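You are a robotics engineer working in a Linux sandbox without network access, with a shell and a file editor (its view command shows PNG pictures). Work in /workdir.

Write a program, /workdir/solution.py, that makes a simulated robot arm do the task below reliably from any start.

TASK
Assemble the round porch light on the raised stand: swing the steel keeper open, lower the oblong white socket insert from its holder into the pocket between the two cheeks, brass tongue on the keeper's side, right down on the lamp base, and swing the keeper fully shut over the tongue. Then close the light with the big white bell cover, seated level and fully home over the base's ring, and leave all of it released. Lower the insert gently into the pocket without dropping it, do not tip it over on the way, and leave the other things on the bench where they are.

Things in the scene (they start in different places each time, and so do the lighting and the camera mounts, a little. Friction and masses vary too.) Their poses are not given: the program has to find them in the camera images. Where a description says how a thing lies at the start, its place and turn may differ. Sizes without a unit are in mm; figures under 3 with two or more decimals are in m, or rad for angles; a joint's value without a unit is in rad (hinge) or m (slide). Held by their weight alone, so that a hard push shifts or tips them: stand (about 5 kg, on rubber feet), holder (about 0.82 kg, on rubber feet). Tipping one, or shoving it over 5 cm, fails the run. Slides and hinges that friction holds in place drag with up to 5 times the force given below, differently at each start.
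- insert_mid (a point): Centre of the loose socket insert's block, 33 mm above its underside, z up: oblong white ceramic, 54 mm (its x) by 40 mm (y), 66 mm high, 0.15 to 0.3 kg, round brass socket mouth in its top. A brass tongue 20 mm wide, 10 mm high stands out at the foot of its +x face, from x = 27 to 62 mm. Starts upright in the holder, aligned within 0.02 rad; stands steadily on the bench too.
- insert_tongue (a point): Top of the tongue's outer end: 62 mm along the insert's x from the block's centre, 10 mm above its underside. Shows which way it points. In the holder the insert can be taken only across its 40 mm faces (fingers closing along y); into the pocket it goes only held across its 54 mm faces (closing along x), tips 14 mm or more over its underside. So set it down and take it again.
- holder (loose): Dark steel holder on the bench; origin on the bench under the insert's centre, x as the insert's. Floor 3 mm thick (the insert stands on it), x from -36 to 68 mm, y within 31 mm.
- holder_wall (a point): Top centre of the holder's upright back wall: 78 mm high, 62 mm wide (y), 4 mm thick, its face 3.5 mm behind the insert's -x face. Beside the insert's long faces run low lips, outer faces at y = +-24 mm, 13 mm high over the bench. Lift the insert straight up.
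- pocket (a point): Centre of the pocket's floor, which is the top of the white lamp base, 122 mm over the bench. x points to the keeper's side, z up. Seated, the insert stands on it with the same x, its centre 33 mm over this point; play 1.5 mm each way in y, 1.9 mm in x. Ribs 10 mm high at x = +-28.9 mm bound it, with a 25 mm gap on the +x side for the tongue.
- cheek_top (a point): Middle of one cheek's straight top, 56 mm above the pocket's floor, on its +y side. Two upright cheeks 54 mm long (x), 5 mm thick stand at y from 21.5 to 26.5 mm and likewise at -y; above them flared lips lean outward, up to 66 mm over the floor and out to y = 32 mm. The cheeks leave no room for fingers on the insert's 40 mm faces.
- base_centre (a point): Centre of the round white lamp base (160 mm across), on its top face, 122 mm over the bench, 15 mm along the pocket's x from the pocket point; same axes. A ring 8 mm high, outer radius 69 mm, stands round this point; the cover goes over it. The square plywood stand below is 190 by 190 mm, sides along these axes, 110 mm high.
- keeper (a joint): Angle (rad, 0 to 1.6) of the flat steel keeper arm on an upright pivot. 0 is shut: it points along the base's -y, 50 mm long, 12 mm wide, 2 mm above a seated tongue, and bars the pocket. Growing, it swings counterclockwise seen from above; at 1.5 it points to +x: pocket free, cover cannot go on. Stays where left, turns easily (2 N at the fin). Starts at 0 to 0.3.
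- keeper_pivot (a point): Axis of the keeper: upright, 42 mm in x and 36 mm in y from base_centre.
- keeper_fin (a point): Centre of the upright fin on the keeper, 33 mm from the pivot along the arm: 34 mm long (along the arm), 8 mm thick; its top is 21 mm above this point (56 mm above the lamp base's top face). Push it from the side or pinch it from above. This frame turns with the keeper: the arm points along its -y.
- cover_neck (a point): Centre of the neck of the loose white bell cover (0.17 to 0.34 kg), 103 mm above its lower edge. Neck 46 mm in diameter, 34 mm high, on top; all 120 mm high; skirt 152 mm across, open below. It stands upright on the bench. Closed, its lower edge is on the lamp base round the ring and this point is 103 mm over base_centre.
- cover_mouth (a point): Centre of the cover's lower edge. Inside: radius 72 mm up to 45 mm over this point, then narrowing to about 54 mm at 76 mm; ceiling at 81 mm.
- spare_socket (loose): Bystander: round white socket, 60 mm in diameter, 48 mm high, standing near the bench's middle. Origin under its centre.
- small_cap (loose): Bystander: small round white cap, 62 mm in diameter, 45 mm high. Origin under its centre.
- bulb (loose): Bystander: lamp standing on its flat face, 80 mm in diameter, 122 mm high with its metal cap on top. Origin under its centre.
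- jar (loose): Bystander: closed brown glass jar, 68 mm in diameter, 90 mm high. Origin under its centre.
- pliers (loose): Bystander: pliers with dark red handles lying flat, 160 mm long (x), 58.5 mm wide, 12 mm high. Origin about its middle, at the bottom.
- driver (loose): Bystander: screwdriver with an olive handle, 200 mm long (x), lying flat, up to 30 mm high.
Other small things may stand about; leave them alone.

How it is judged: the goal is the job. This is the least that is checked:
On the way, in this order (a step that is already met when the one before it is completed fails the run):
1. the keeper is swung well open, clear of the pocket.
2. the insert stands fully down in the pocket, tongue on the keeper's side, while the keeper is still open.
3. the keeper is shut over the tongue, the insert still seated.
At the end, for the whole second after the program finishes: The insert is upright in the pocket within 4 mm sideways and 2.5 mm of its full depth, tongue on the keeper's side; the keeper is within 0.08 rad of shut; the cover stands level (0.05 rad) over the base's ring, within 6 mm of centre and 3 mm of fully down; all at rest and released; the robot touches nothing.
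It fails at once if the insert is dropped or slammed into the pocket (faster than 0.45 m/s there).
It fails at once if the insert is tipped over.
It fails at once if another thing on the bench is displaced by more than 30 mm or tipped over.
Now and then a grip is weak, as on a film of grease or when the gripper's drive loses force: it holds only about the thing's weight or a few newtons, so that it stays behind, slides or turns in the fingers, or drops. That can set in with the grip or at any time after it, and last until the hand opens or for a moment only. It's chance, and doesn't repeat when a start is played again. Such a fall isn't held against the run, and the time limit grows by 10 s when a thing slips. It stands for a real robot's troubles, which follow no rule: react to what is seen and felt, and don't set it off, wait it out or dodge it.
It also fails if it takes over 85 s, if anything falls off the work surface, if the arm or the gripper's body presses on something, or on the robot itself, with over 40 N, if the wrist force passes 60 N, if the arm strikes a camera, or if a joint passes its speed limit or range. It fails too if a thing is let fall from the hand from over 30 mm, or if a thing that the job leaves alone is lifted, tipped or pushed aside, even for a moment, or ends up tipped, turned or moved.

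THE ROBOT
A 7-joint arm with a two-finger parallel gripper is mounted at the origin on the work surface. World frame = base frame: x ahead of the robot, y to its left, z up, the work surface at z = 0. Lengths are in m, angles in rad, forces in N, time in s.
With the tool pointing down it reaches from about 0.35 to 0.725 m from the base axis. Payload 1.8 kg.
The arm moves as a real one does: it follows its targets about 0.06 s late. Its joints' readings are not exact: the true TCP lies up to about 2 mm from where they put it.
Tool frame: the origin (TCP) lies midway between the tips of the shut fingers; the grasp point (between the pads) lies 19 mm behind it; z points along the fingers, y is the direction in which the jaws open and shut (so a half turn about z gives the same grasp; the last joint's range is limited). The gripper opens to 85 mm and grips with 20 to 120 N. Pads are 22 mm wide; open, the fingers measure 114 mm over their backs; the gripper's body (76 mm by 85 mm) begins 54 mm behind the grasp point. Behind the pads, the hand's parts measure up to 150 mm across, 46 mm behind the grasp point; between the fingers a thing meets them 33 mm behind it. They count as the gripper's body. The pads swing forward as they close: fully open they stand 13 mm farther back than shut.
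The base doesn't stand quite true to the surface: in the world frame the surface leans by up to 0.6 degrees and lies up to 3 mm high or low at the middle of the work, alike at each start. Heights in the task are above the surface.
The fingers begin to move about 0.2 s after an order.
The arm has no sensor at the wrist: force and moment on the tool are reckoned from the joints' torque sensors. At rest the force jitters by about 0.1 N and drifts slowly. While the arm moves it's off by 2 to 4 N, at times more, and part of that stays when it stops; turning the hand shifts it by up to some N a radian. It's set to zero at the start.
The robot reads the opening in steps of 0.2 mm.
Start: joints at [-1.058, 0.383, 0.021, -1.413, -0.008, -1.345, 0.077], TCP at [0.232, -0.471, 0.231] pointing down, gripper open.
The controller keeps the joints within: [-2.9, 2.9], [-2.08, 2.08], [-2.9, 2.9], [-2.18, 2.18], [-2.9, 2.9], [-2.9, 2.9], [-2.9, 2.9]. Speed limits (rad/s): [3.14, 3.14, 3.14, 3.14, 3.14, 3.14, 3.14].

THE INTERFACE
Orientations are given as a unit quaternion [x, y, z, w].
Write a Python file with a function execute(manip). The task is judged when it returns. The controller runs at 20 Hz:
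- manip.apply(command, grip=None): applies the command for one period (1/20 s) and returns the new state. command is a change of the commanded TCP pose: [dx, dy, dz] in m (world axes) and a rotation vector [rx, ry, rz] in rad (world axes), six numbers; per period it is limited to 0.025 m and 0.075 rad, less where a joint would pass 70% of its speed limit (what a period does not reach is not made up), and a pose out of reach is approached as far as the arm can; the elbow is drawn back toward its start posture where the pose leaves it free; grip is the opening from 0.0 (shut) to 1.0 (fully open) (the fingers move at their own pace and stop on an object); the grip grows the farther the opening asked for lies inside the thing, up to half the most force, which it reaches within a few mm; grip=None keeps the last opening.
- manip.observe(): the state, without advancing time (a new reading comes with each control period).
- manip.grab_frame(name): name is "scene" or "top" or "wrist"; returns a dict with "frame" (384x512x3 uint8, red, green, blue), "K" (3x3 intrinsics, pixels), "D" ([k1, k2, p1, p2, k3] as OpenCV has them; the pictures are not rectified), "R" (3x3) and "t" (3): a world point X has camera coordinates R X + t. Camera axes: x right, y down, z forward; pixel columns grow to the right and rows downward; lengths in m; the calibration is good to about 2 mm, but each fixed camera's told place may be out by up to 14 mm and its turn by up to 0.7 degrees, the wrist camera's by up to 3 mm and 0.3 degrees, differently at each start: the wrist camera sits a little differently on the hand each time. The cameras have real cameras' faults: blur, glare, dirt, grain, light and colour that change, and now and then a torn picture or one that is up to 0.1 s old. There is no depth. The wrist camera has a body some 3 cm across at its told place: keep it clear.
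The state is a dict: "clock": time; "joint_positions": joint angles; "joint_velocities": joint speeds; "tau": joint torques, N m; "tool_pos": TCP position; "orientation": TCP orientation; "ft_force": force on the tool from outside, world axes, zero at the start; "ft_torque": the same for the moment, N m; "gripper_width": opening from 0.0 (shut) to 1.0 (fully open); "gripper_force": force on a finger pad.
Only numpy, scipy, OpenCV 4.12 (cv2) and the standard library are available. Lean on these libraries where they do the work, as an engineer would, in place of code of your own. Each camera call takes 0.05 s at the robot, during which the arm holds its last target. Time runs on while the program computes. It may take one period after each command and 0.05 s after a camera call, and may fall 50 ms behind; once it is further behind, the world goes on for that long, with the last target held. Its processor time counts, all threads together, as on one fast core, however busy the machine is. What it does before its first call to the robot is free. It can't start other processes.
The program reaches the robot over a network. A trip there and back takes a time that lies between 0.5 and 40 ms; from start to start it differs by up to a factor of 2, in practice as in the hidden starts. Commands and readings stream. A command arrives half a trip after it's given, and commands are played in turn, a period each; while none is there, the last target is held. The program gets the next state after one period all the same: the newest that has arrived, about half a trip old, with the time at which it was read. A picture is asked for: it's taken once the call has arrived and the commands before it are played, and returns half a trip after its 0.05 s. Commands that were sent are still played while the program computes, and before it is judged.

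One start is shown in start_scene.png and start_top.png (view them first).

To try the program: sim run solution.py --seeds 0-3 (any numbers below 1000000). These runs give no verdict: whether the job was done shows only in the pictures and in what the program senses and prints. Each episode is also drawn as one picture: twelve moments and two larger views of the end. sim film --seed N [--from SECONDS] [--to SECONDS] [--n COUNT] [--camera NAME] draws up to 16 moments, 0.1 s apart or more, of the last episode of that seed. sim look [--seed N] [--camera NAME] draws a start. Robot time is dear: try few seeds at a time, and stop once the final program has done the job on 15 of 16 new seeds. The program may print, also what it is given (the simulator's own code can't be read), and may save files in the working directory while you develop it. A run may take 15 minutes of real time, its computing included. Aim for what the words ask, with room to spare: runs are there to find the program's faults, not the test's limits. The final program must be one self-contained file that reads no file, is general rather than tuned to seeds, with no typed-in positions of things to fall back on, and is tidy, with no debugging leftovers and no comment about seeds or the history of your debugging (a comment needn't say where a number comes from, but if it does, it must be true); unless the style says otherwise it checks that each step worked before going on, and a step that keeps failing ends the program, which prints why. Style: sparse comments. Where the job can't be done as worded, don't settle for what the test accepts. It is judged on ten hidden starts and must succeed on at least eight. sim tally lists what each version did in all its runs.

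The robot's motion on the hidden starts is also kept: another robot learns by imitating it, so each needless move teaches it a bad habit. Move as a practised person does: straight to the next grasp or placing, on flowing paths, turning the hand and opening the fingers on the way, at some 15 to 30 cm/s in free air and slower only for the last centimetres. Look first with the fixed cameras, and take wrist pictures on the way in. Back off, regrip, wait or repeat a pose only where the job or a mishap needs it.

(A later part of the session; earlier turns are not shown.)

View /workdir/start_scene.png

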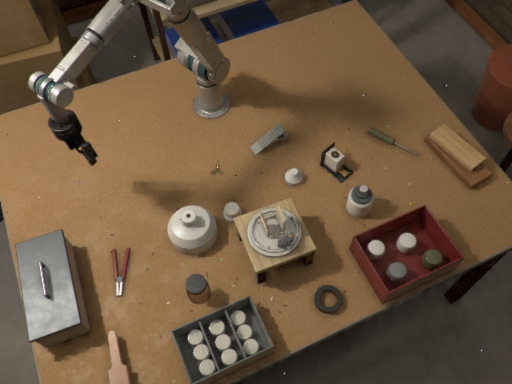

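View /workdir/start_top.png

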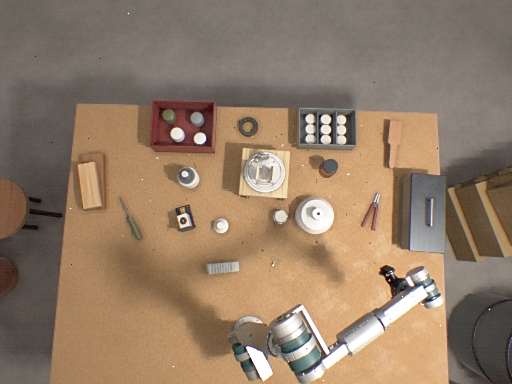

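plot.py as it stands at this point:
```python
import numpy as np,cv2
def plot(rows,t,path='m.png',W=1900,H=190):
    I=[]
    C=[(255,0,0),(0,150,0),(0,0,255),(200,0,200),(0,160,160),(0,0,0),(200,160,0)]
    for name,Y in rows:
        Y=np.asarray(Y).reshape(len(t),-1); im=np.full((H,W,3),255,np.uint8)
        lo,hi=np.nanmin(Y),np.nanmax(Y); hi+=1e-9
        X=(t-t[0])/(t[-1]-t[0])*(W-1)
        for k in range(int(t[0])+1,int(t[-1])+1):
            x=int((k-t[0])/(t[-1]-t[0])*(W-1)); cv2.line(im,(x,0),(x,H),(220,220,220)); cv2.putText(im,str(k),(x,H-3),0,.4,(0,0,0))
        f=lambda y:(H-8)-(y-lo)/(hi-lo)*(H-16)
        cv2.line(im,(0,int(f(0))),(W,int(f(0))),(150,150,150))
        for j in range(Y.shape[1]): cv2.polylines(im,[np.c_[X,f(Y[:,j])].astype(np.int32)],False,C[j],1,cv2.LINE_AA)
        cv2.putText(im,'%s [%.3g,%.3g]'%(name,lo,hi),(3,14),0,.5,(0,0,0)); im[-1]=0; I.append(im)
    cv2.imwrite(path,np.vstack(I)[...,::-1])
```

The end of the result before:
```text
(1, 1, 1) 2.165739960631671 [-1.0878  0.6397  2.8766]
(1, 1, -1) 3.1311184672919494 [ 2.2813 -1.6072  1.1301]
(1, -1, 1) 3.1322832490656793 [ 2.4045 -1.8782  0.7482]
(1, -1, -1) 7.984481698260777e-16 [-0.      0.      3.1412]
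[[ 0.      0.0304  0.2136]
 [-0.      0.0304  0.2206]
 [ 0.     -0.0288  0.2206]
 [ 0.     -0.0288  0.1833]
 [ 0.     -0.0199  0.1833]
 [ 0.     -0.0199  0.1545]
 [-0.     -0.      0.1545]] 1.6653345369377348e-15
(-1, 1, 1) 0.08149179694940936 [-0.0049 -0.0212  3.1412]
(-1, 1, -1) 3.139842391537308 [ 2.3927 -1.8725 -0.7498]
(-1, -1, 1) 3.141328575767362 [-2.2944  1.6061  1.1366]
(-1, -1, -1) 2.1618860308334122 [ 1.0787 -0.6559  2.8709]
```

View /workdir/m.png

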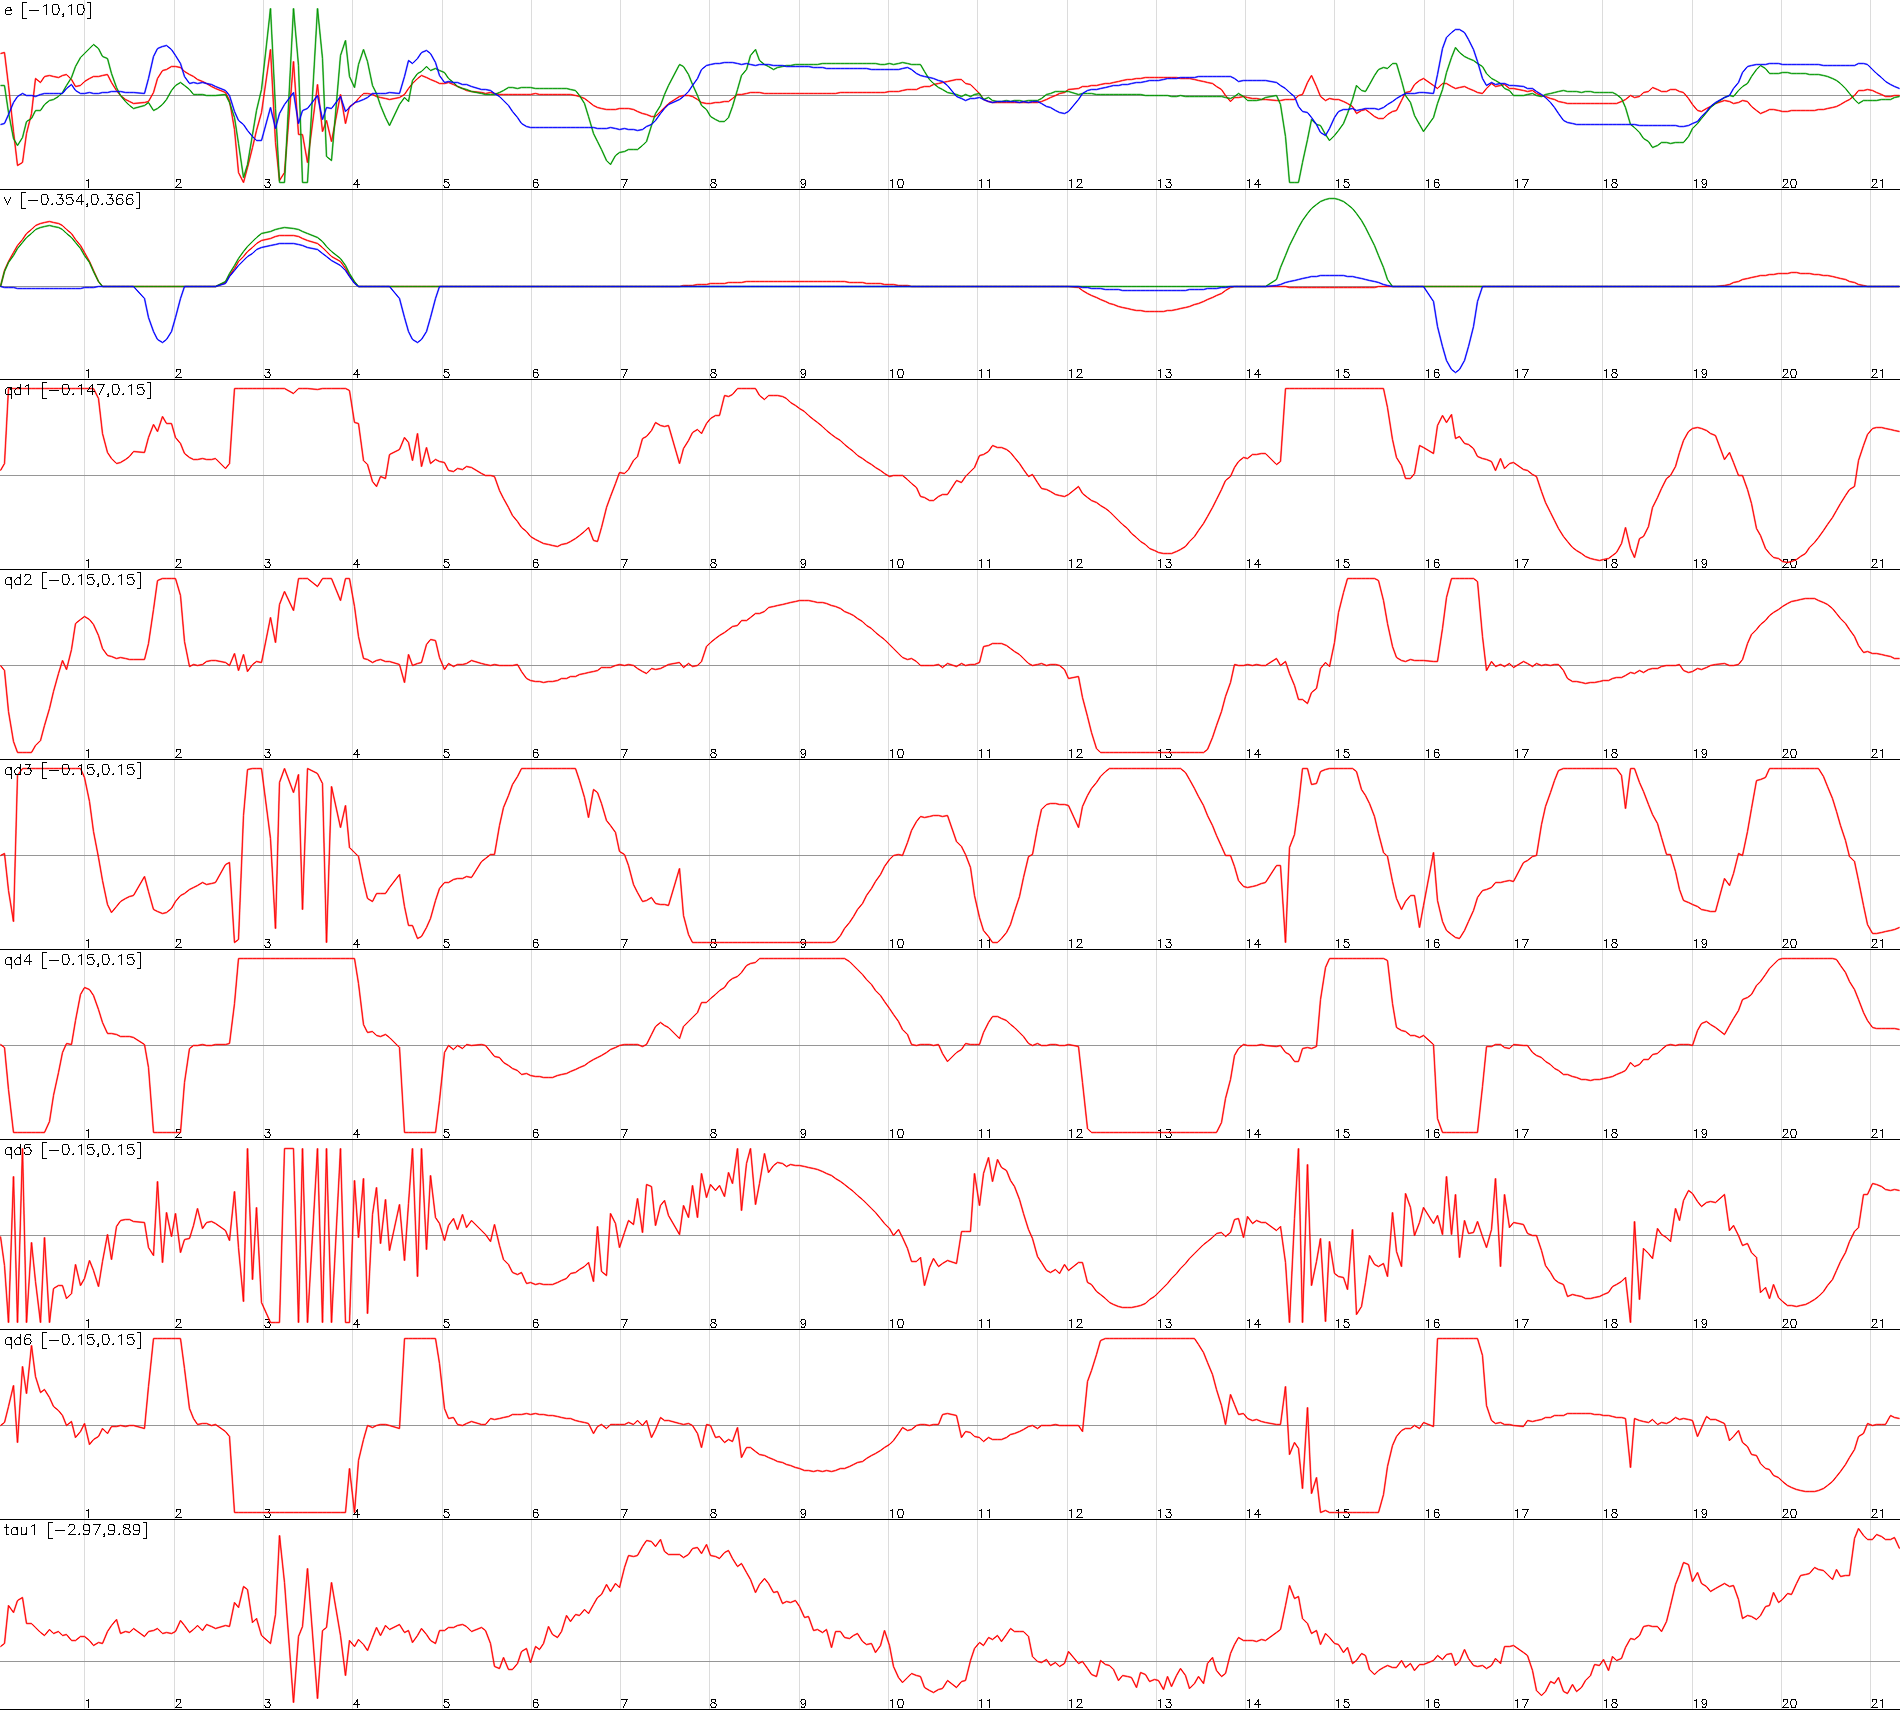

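```bash
cd /workdir; cat > kin.py <<'E'
import pickle,numpy as np
from scipy.spatial.transform import Rotation as Ro
AX=np.array([[0,0,1],[0,1,0],[0,0,1],[0,-1,0],[0,0,1],[0,-1,0],[0,0,1.]])
LK=np.array([[0,.0608,.2136],[0,0,.4412],[0,-.0576,0],[0,0,.3666],[0,-.0398,0],[0,0,.309],[0,0,0]])
def fk(q):
    Rs=Ro.from_rotvec(AX*q[:,None]).as_matrix(); R=np.eye(3);p=np.zeros(3);A=[];O=[]
    for j in range(7):
        R=R@Rs[j];A.append(R@AX[j]);O.append(p);p=p+R@LK[j]
    A=np.array(A);return p,R@np.diag([-1,-1,1]),np.r_[np.cross(A,p-np.array(O)).T,A.T]
Q0=np.array([-1.058,0.383,0.021,-1.413,-0.008,-1.345,0.077])
def load(n):
    log=pickle.load(open(f'd/{n}.pkl','rb'))[0]
    if n=='survey':
        P=np.array([l[1] for l in log]);R=Ro.from_quat([l[2] for l in log])
        C=np.c_[np.diff(P,axis=0,prepend=P[:1]),np.r_[[[0,0,0]],(R[1:]*R[:-1].inv()).as_rotvec()]]
        C[0]=C[1]/3
    else: C=np.array([l[2] for l in log])
    g=lambda k:np.array([l[0][k] for l in log])
    return g('clock'),C,g('joint_positions'),g('joint_velocities'),g
def targets(C,k,q0=Q0):
    q=q0.copy();p,R,J=fk(q);out=[]
    for c in C:
        p=p+c[:3];R=Ro.from_rotvec(c[3:]).as_matrix()@R
        for it in range(3):
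            p1,R1,J=fk(q);Ji=np.linalg.pinv(J)
            q=q+Ji@np.r_[p-p1,Ro.from_matrix(R@R1.T).as_rotvec()]+(it==0)*k*(np.eye(7)-Ji@J)@(Q0-q)
        out.append(q)
    return np.array(out)
E
python3 -c "
from kin import *
from plot import *
np.set_printoptions(precision=4,suppress=True)
t,C,Q,V,g=load('survey')
print(fk(Q[50])[0]-g('tool_pos')[50],fk(Q0)[0])
for k in (.005,.01,.015,.02,.025,.03,.04): 
  D=targets(C,k);print(k,(Q[1:]-D[:-1]).std(0))
k=min((.01,.015,.02,.025,.03,.04),key=lambda k:(Q[1:]-targets(C,k)[:-1]).std(0)[2])
D=targets(C,k);E=Q-np.r_[D[:1],D[:-1]];dD=np.diff(D,axis=0,prepend=D[:1])*20
plot([('j%d'%(j+1),np.c_[np.clip(E[:,j]*1e3,-25,25),np.clip(dD[:,j]*50,-15,15)]) for j in range(7)],t,H=240)
"
```

View /workdir/m.png

```text
[-0.      0.     -0.0001] [ 0.232  -0.4711  0.2315]
0.005 [0.0999 0.031  0.1639 0.03   0.096  0.0321 0.0732]
0.01 [0.0987 0.0291 0.1608 0.0294 0.0936 0.0305 0.0717]
0.015 [0.0983 0.0281 0.1593 0.0291 0.0923 0.0297 0.071 ]
0.02 [0.0979 0.0274 0.1579 0.0289 0.0912 0.0291 0.0704]
0.025 [0.0974 0.0268 0.1566 0.0286 0.0902 0.0286 0.0698]
0.03 [0.0969 0.0264 0.1554 0.0284 0.0894 0.0281 0.0692]
0.04 [0.0961 0.0257 0.1535 0.0281 0.088  0.0274 0.0682]
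```

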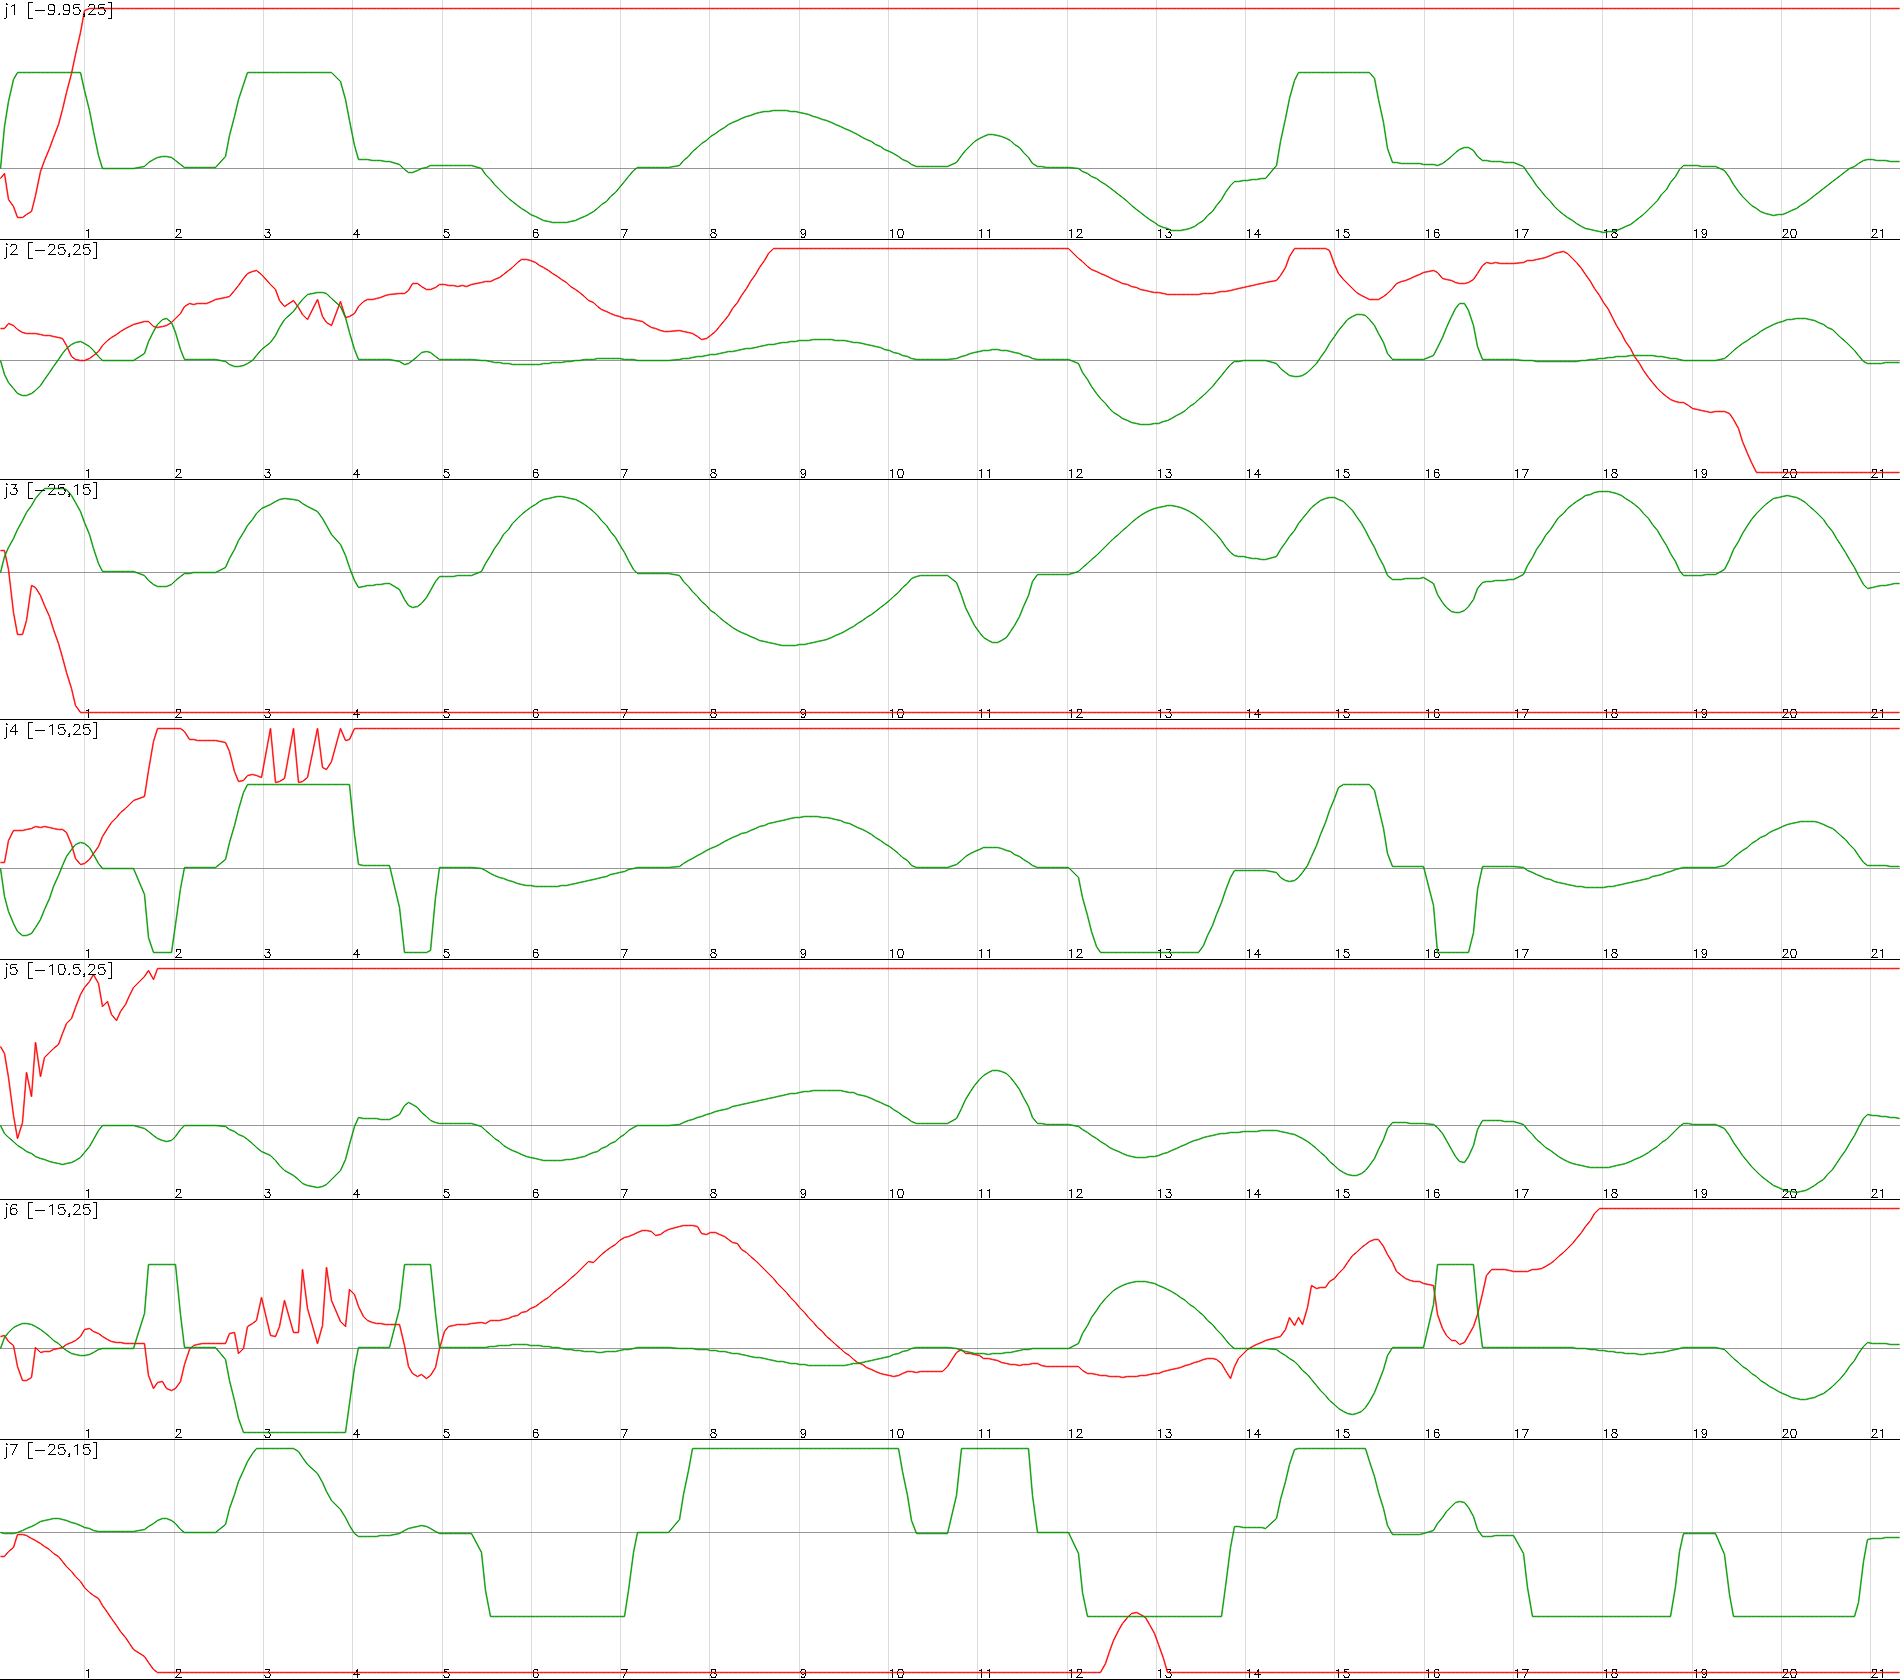

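```bash
cd /workdir; cat > id1.py <<'E'
from kin import *
from plot import *
from scipy.optimize import least_squares
np.set_printoptions(precision=4,suppress=True)
t,C,Q,V,g=load('survey')
# null-space velocity regression
rows=[];y=[]
for i in range(1,len(Q)-1):
    J=fk(Q[i])[2]; n=np.linalg.svd(J)[2][-1]; n*=np.sign(n[2])
    rows.append(n*(Q0-Q[i])); y.append(n@(Q[i+1]-Q[i]))
A=np.array(rows);y=np.array(y)
from scipy.ndimage import uniform_filter1d as u
w=np.linalg.lstsq(u(A,7,axis=0),u(y,7),rcond=None)[0];print(w)
for sel in ([2],[2,4],[1,2,3,4,5]):
    a=A[:,sel].sum(1);k=a@y/(a@a);print(sel,k,u(y-k*a,7).std(),u(y,7).std())
plot([('n',np.c_[y,A@w,k*a]),('q3',Q[:,2])],t,H=400)
E
python3 id1.py
```

View /workdir/m.png

```text
[ 0.0006 -0.0034  0.0303  0.0375  0.02   -0.0372  0.0012]
[2] 0.031289027890194464 0.001476940145478658 0.0041557298386881054
[2, 4] 0.024034751368381627 0.001478735112997744 0.0041557298386881054
[1, 2, 3, 4, 5] 0.025363096408125712 0.0006057820149142287 0.0041557298386881054
Traceback (most recent call last):
  File "/workdir/id1.py", line 16, in <module>
    plot([('n',np.c_[y,A@w,k*a]),('q3',Q[:,2])],t,H=400)
    ~~~~^^^^^^^^^^^^^^^^^^^^^^^^^^^^^^^^^^^^^^^^^^^^^^^^
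  File "/workdir/plot.py", line 6, in plot
    Y=np.asarray(Y).reshape(len(t),-1); im=np.full((H,W,3),255,np.uint8)
ValueError: cannot reshape array of size 1218 into shape (408,newaxis)
```

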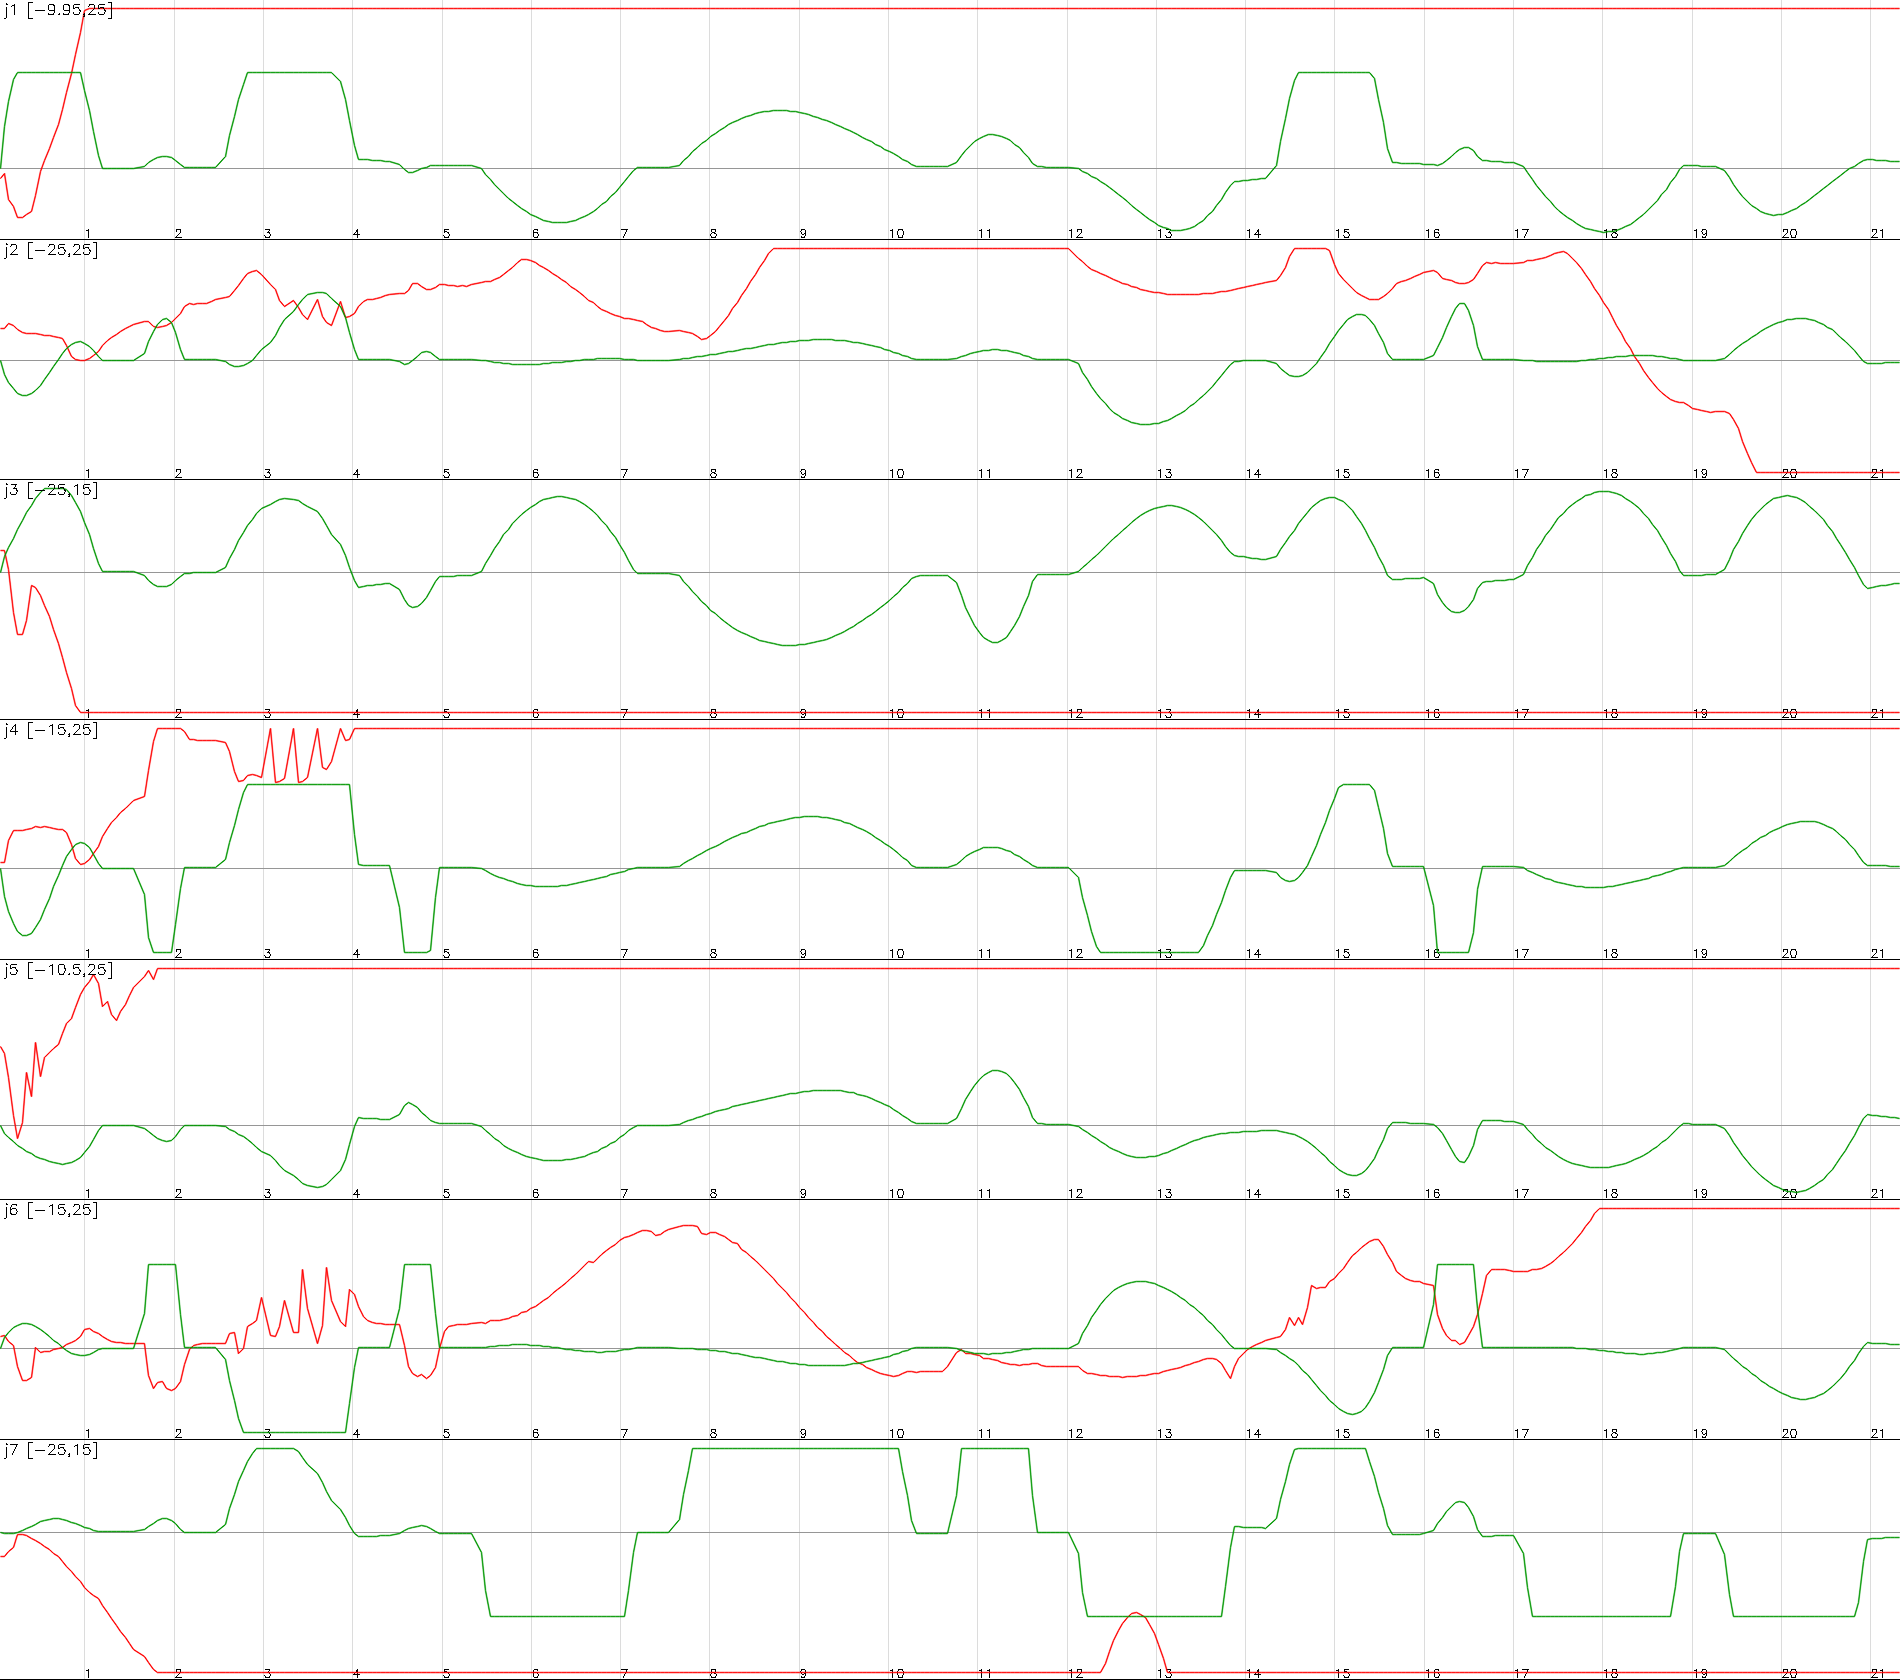

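```bash
cd /workdir; sed -i 's/@(Q0-q)/@((Q0-q)*[0,1,1,1,1,1,0])/' kin.py; cat > id2.py <<'E'
from kin import *
from plot import *
import sys
np.set_printoptions(precision=4,suppress=True)
t,C,Q,V,g=load(sys.argv[1])
for k in (.0225,.025,.0275): 
  D=targets(C,k);print(k,(Q[1:]-D[:-1]).std(0),(Q[1:]-D[:-1]).mean(0))
D=targets(C,.025);E=Q-np.r_[D[:1],D[:-1]];dD=np.diff(D,axis=0,prepend=D[:1])*20
plot([('j%d'%(j+1),np.c_[np.clip(E[:,j]*1e3,-25,25),np.clip(dD[:,j]*50,-15,15)]) for j in range(7)],t,H=240)
E
python3 id2.py survey
```

View /workdir/m.png

```text
0.0225 [0.0093 0.0043 0.0132 0.0052 0.0068 0.0037 0.0068] [ 0.0118  0.0019 -0.0195  0.0038  0.0107  0.0003 -0.0058]
0.025 [0.006  0.0045 0.0089 0.0054 0.005  0.0036 0.0064] [ 0.0069  0.0014 -0.0116  0.0022  0.0066 -0.     -0.0027]
0.0275 [0.0066 0.0049 0.0123 0.0061 0.0076 0.0035 0.0078] [ 0.0026  0.0009 -0.0046  0.0008  0.003  -0.0003  0.    ]
```

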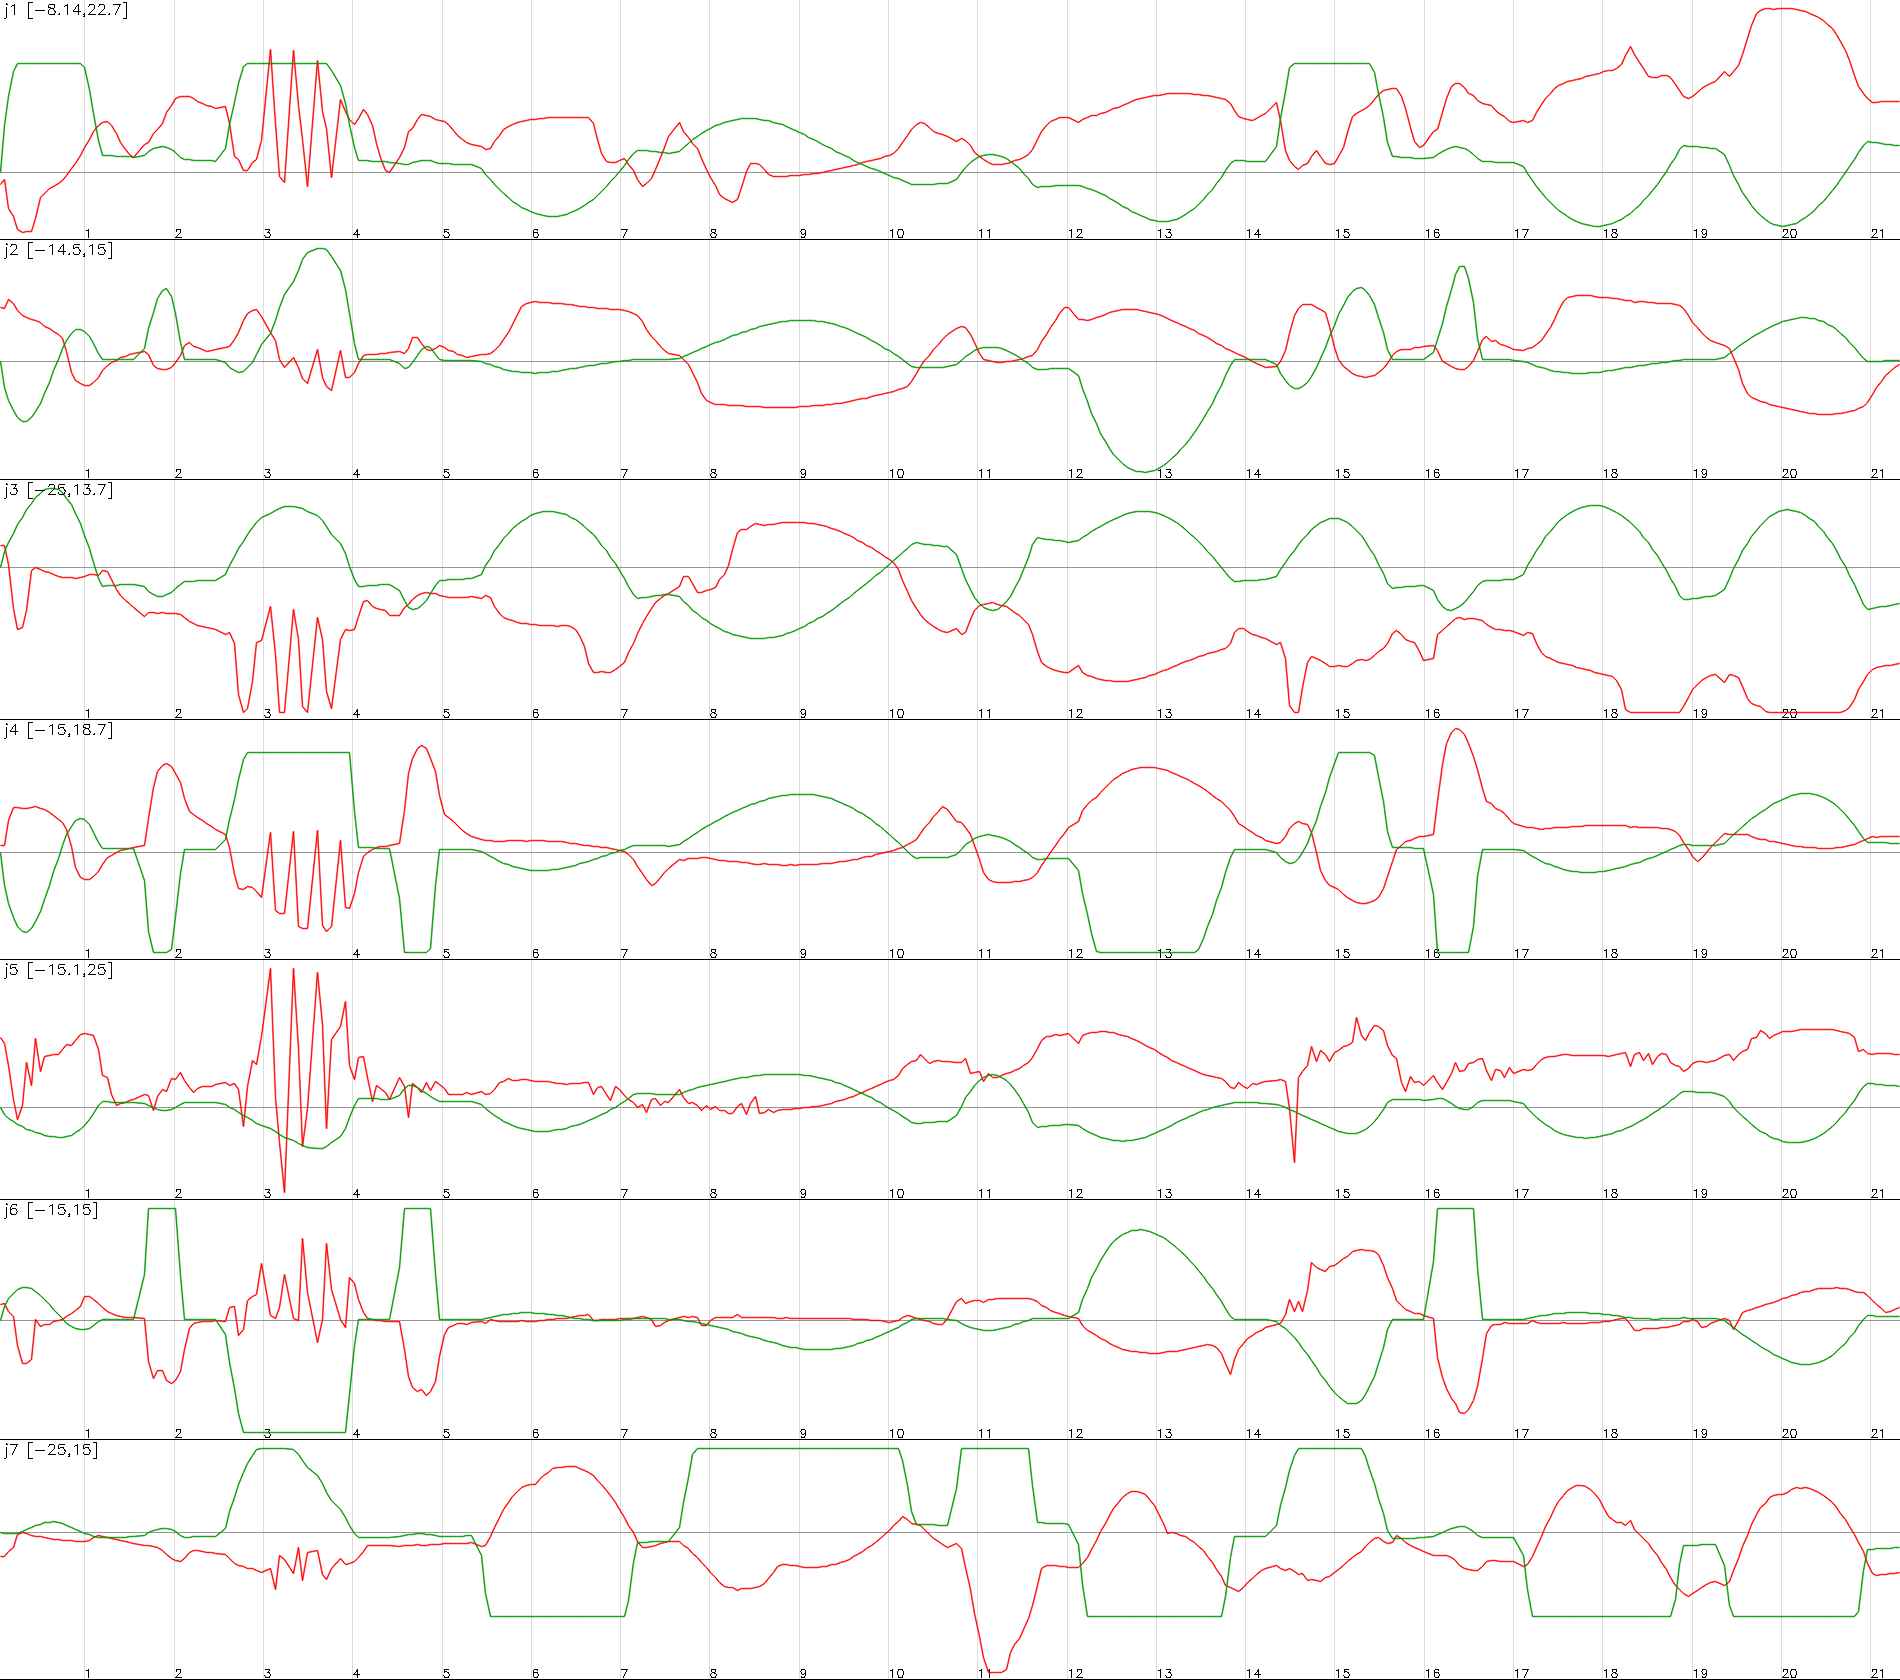

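```bash
cd /workdir; cat > id3.py <<'E'
from kin import *
from plot import *
import sys
np.set_printoptions(precision=3,suppress=True,linewidth=150)
data=[]
for n in sys.argv[1:]:
    t,C,Q,V,g=load(n); P=g('tool_pos'); Pc=fk(Q0)[0]+np.cumsum(C[:,:3],0)
    th=np.arctan2(P[:,1],P[:,0])
    data.append((t,P,Pc,th,C))
for name,ax in (('tan',lambda a:np.array([-np.sin(a),np.cos(a),0])),('rad',lambda a:np.array([np.cos(a),np.sin(a),0])),('z',lambda a:np.array([0,0,1.]))):
    A=[];y=[];N=5
    for t,P,Pc,th,C in data:
        for i in range(N+1,len(t)):
            if np.diff(t[i-N:i+1]).max()>.06: continue
            a=ax(th[i]); p0=P[i-1]@a
            A.append(np.r_[[P[i-k]@a-p0 for k in range(2,N+1)],[Pc[i-k]@a-p0 for k in range(0,N+1)]]); y.append(P[i]@a-p0)
    A=np.array(A);y=np.array(y);x=np.linalg.lstsq(A,y,rcond=None)[0]
    den=np.r_[1,-(1-x.sum()),-x[:N-1]];num=x[N-1:]
    print(name,(A@x-y).std()*1e3)
    for w in (1,2,4,6,8,10,12,15,20):
        z=np.exp(-1j*w*.05*np.arange(N+1));H=num@z/(den@z);print('  ',w,round(abs(H),2),round(np.degrees(np.angle(H))),end=';')
    print()
t,P,Pc,th,C=data[-1]
T=np.c_[-np.sin(th),np.cos(th)]
log=pickle.load(open(f'd/{sys.argv[-1]}.pkl','rb'))[0];ref=np.array([l[1][:3] for l in log])
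d=lambda X:np.r_[X[:1],X[:-1]]
f=lambda X:np.clip((X[:,:2]*T).sum(1)*1e3,-15,15)
plot([('meas-ref, cmd-ref, meas-cmd',np.c_[f(P-d(ref)),f(Pc-ref)]),('meas-cmd',f(P-d(Pc))),('qd1,3',np.clip(V[:,[0,2]],-.3,.3)),('z',np.c_[(P-d(Pc))[:,2]*1e3])],t,H=300)
E
python3 id3.py survey; python3 id3.py r_8048
```

View /workdir/m.png

```text
tan 0.5663443327269434
   1 1.01 -2;   2 1.02 -4;   4 1.08 -9;   6 1.17 -16;   8 1.26 -27;   10 1.35 -42;   12 1.4 -60;   15 1.34 -95;   20 1.13 -167;
rad 0.20061693919098775
   1 1.0 -4;   2 0.99 -8;   4 0.98 -16;   6 0.96 -23;   8 0.94 -30;   10 0.92 -36;   12 0.91 -41;   15 0.93 -48;   20 1.04 -64;
z 0.16351952021992494
   1 1.0 -4;   2 1.0 -8;   4 1.0 -15;   6 0.99 -23;   8 0.98 -31;   10 0.97 -38;   12 0.96 -45;   15 0.95 -57;   20 0.94 -76;
tan 1.2073569604960759
   1 1.0 -4;   2 1.01 -7;   4 1.08 -14;   6 1.23 -24;   8 1.39 -39;   10 1.53 -58;   12 1.64 -78;   15 1.78 -111;   20 1.94 -169;
rad 0.5217294406535906
   1 1.0 -5;   2 1.0 -10;   4 1.01 -19;   6 1.02 -28;   8 1.04 -37;   10 1.06 -46;   12 1.09 -55;   15 1.15 -68;   20 1.27 -90;
z 0.4083338355834112
   1 1.0 -4;   2 1.0 -8;   4 0.99 -17;   6 0.97 -25;   8 0.95 -33;   10 0.93 -42;   12 0.9 -51;   15 0.87 -68;   20 0.76 -110;
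```

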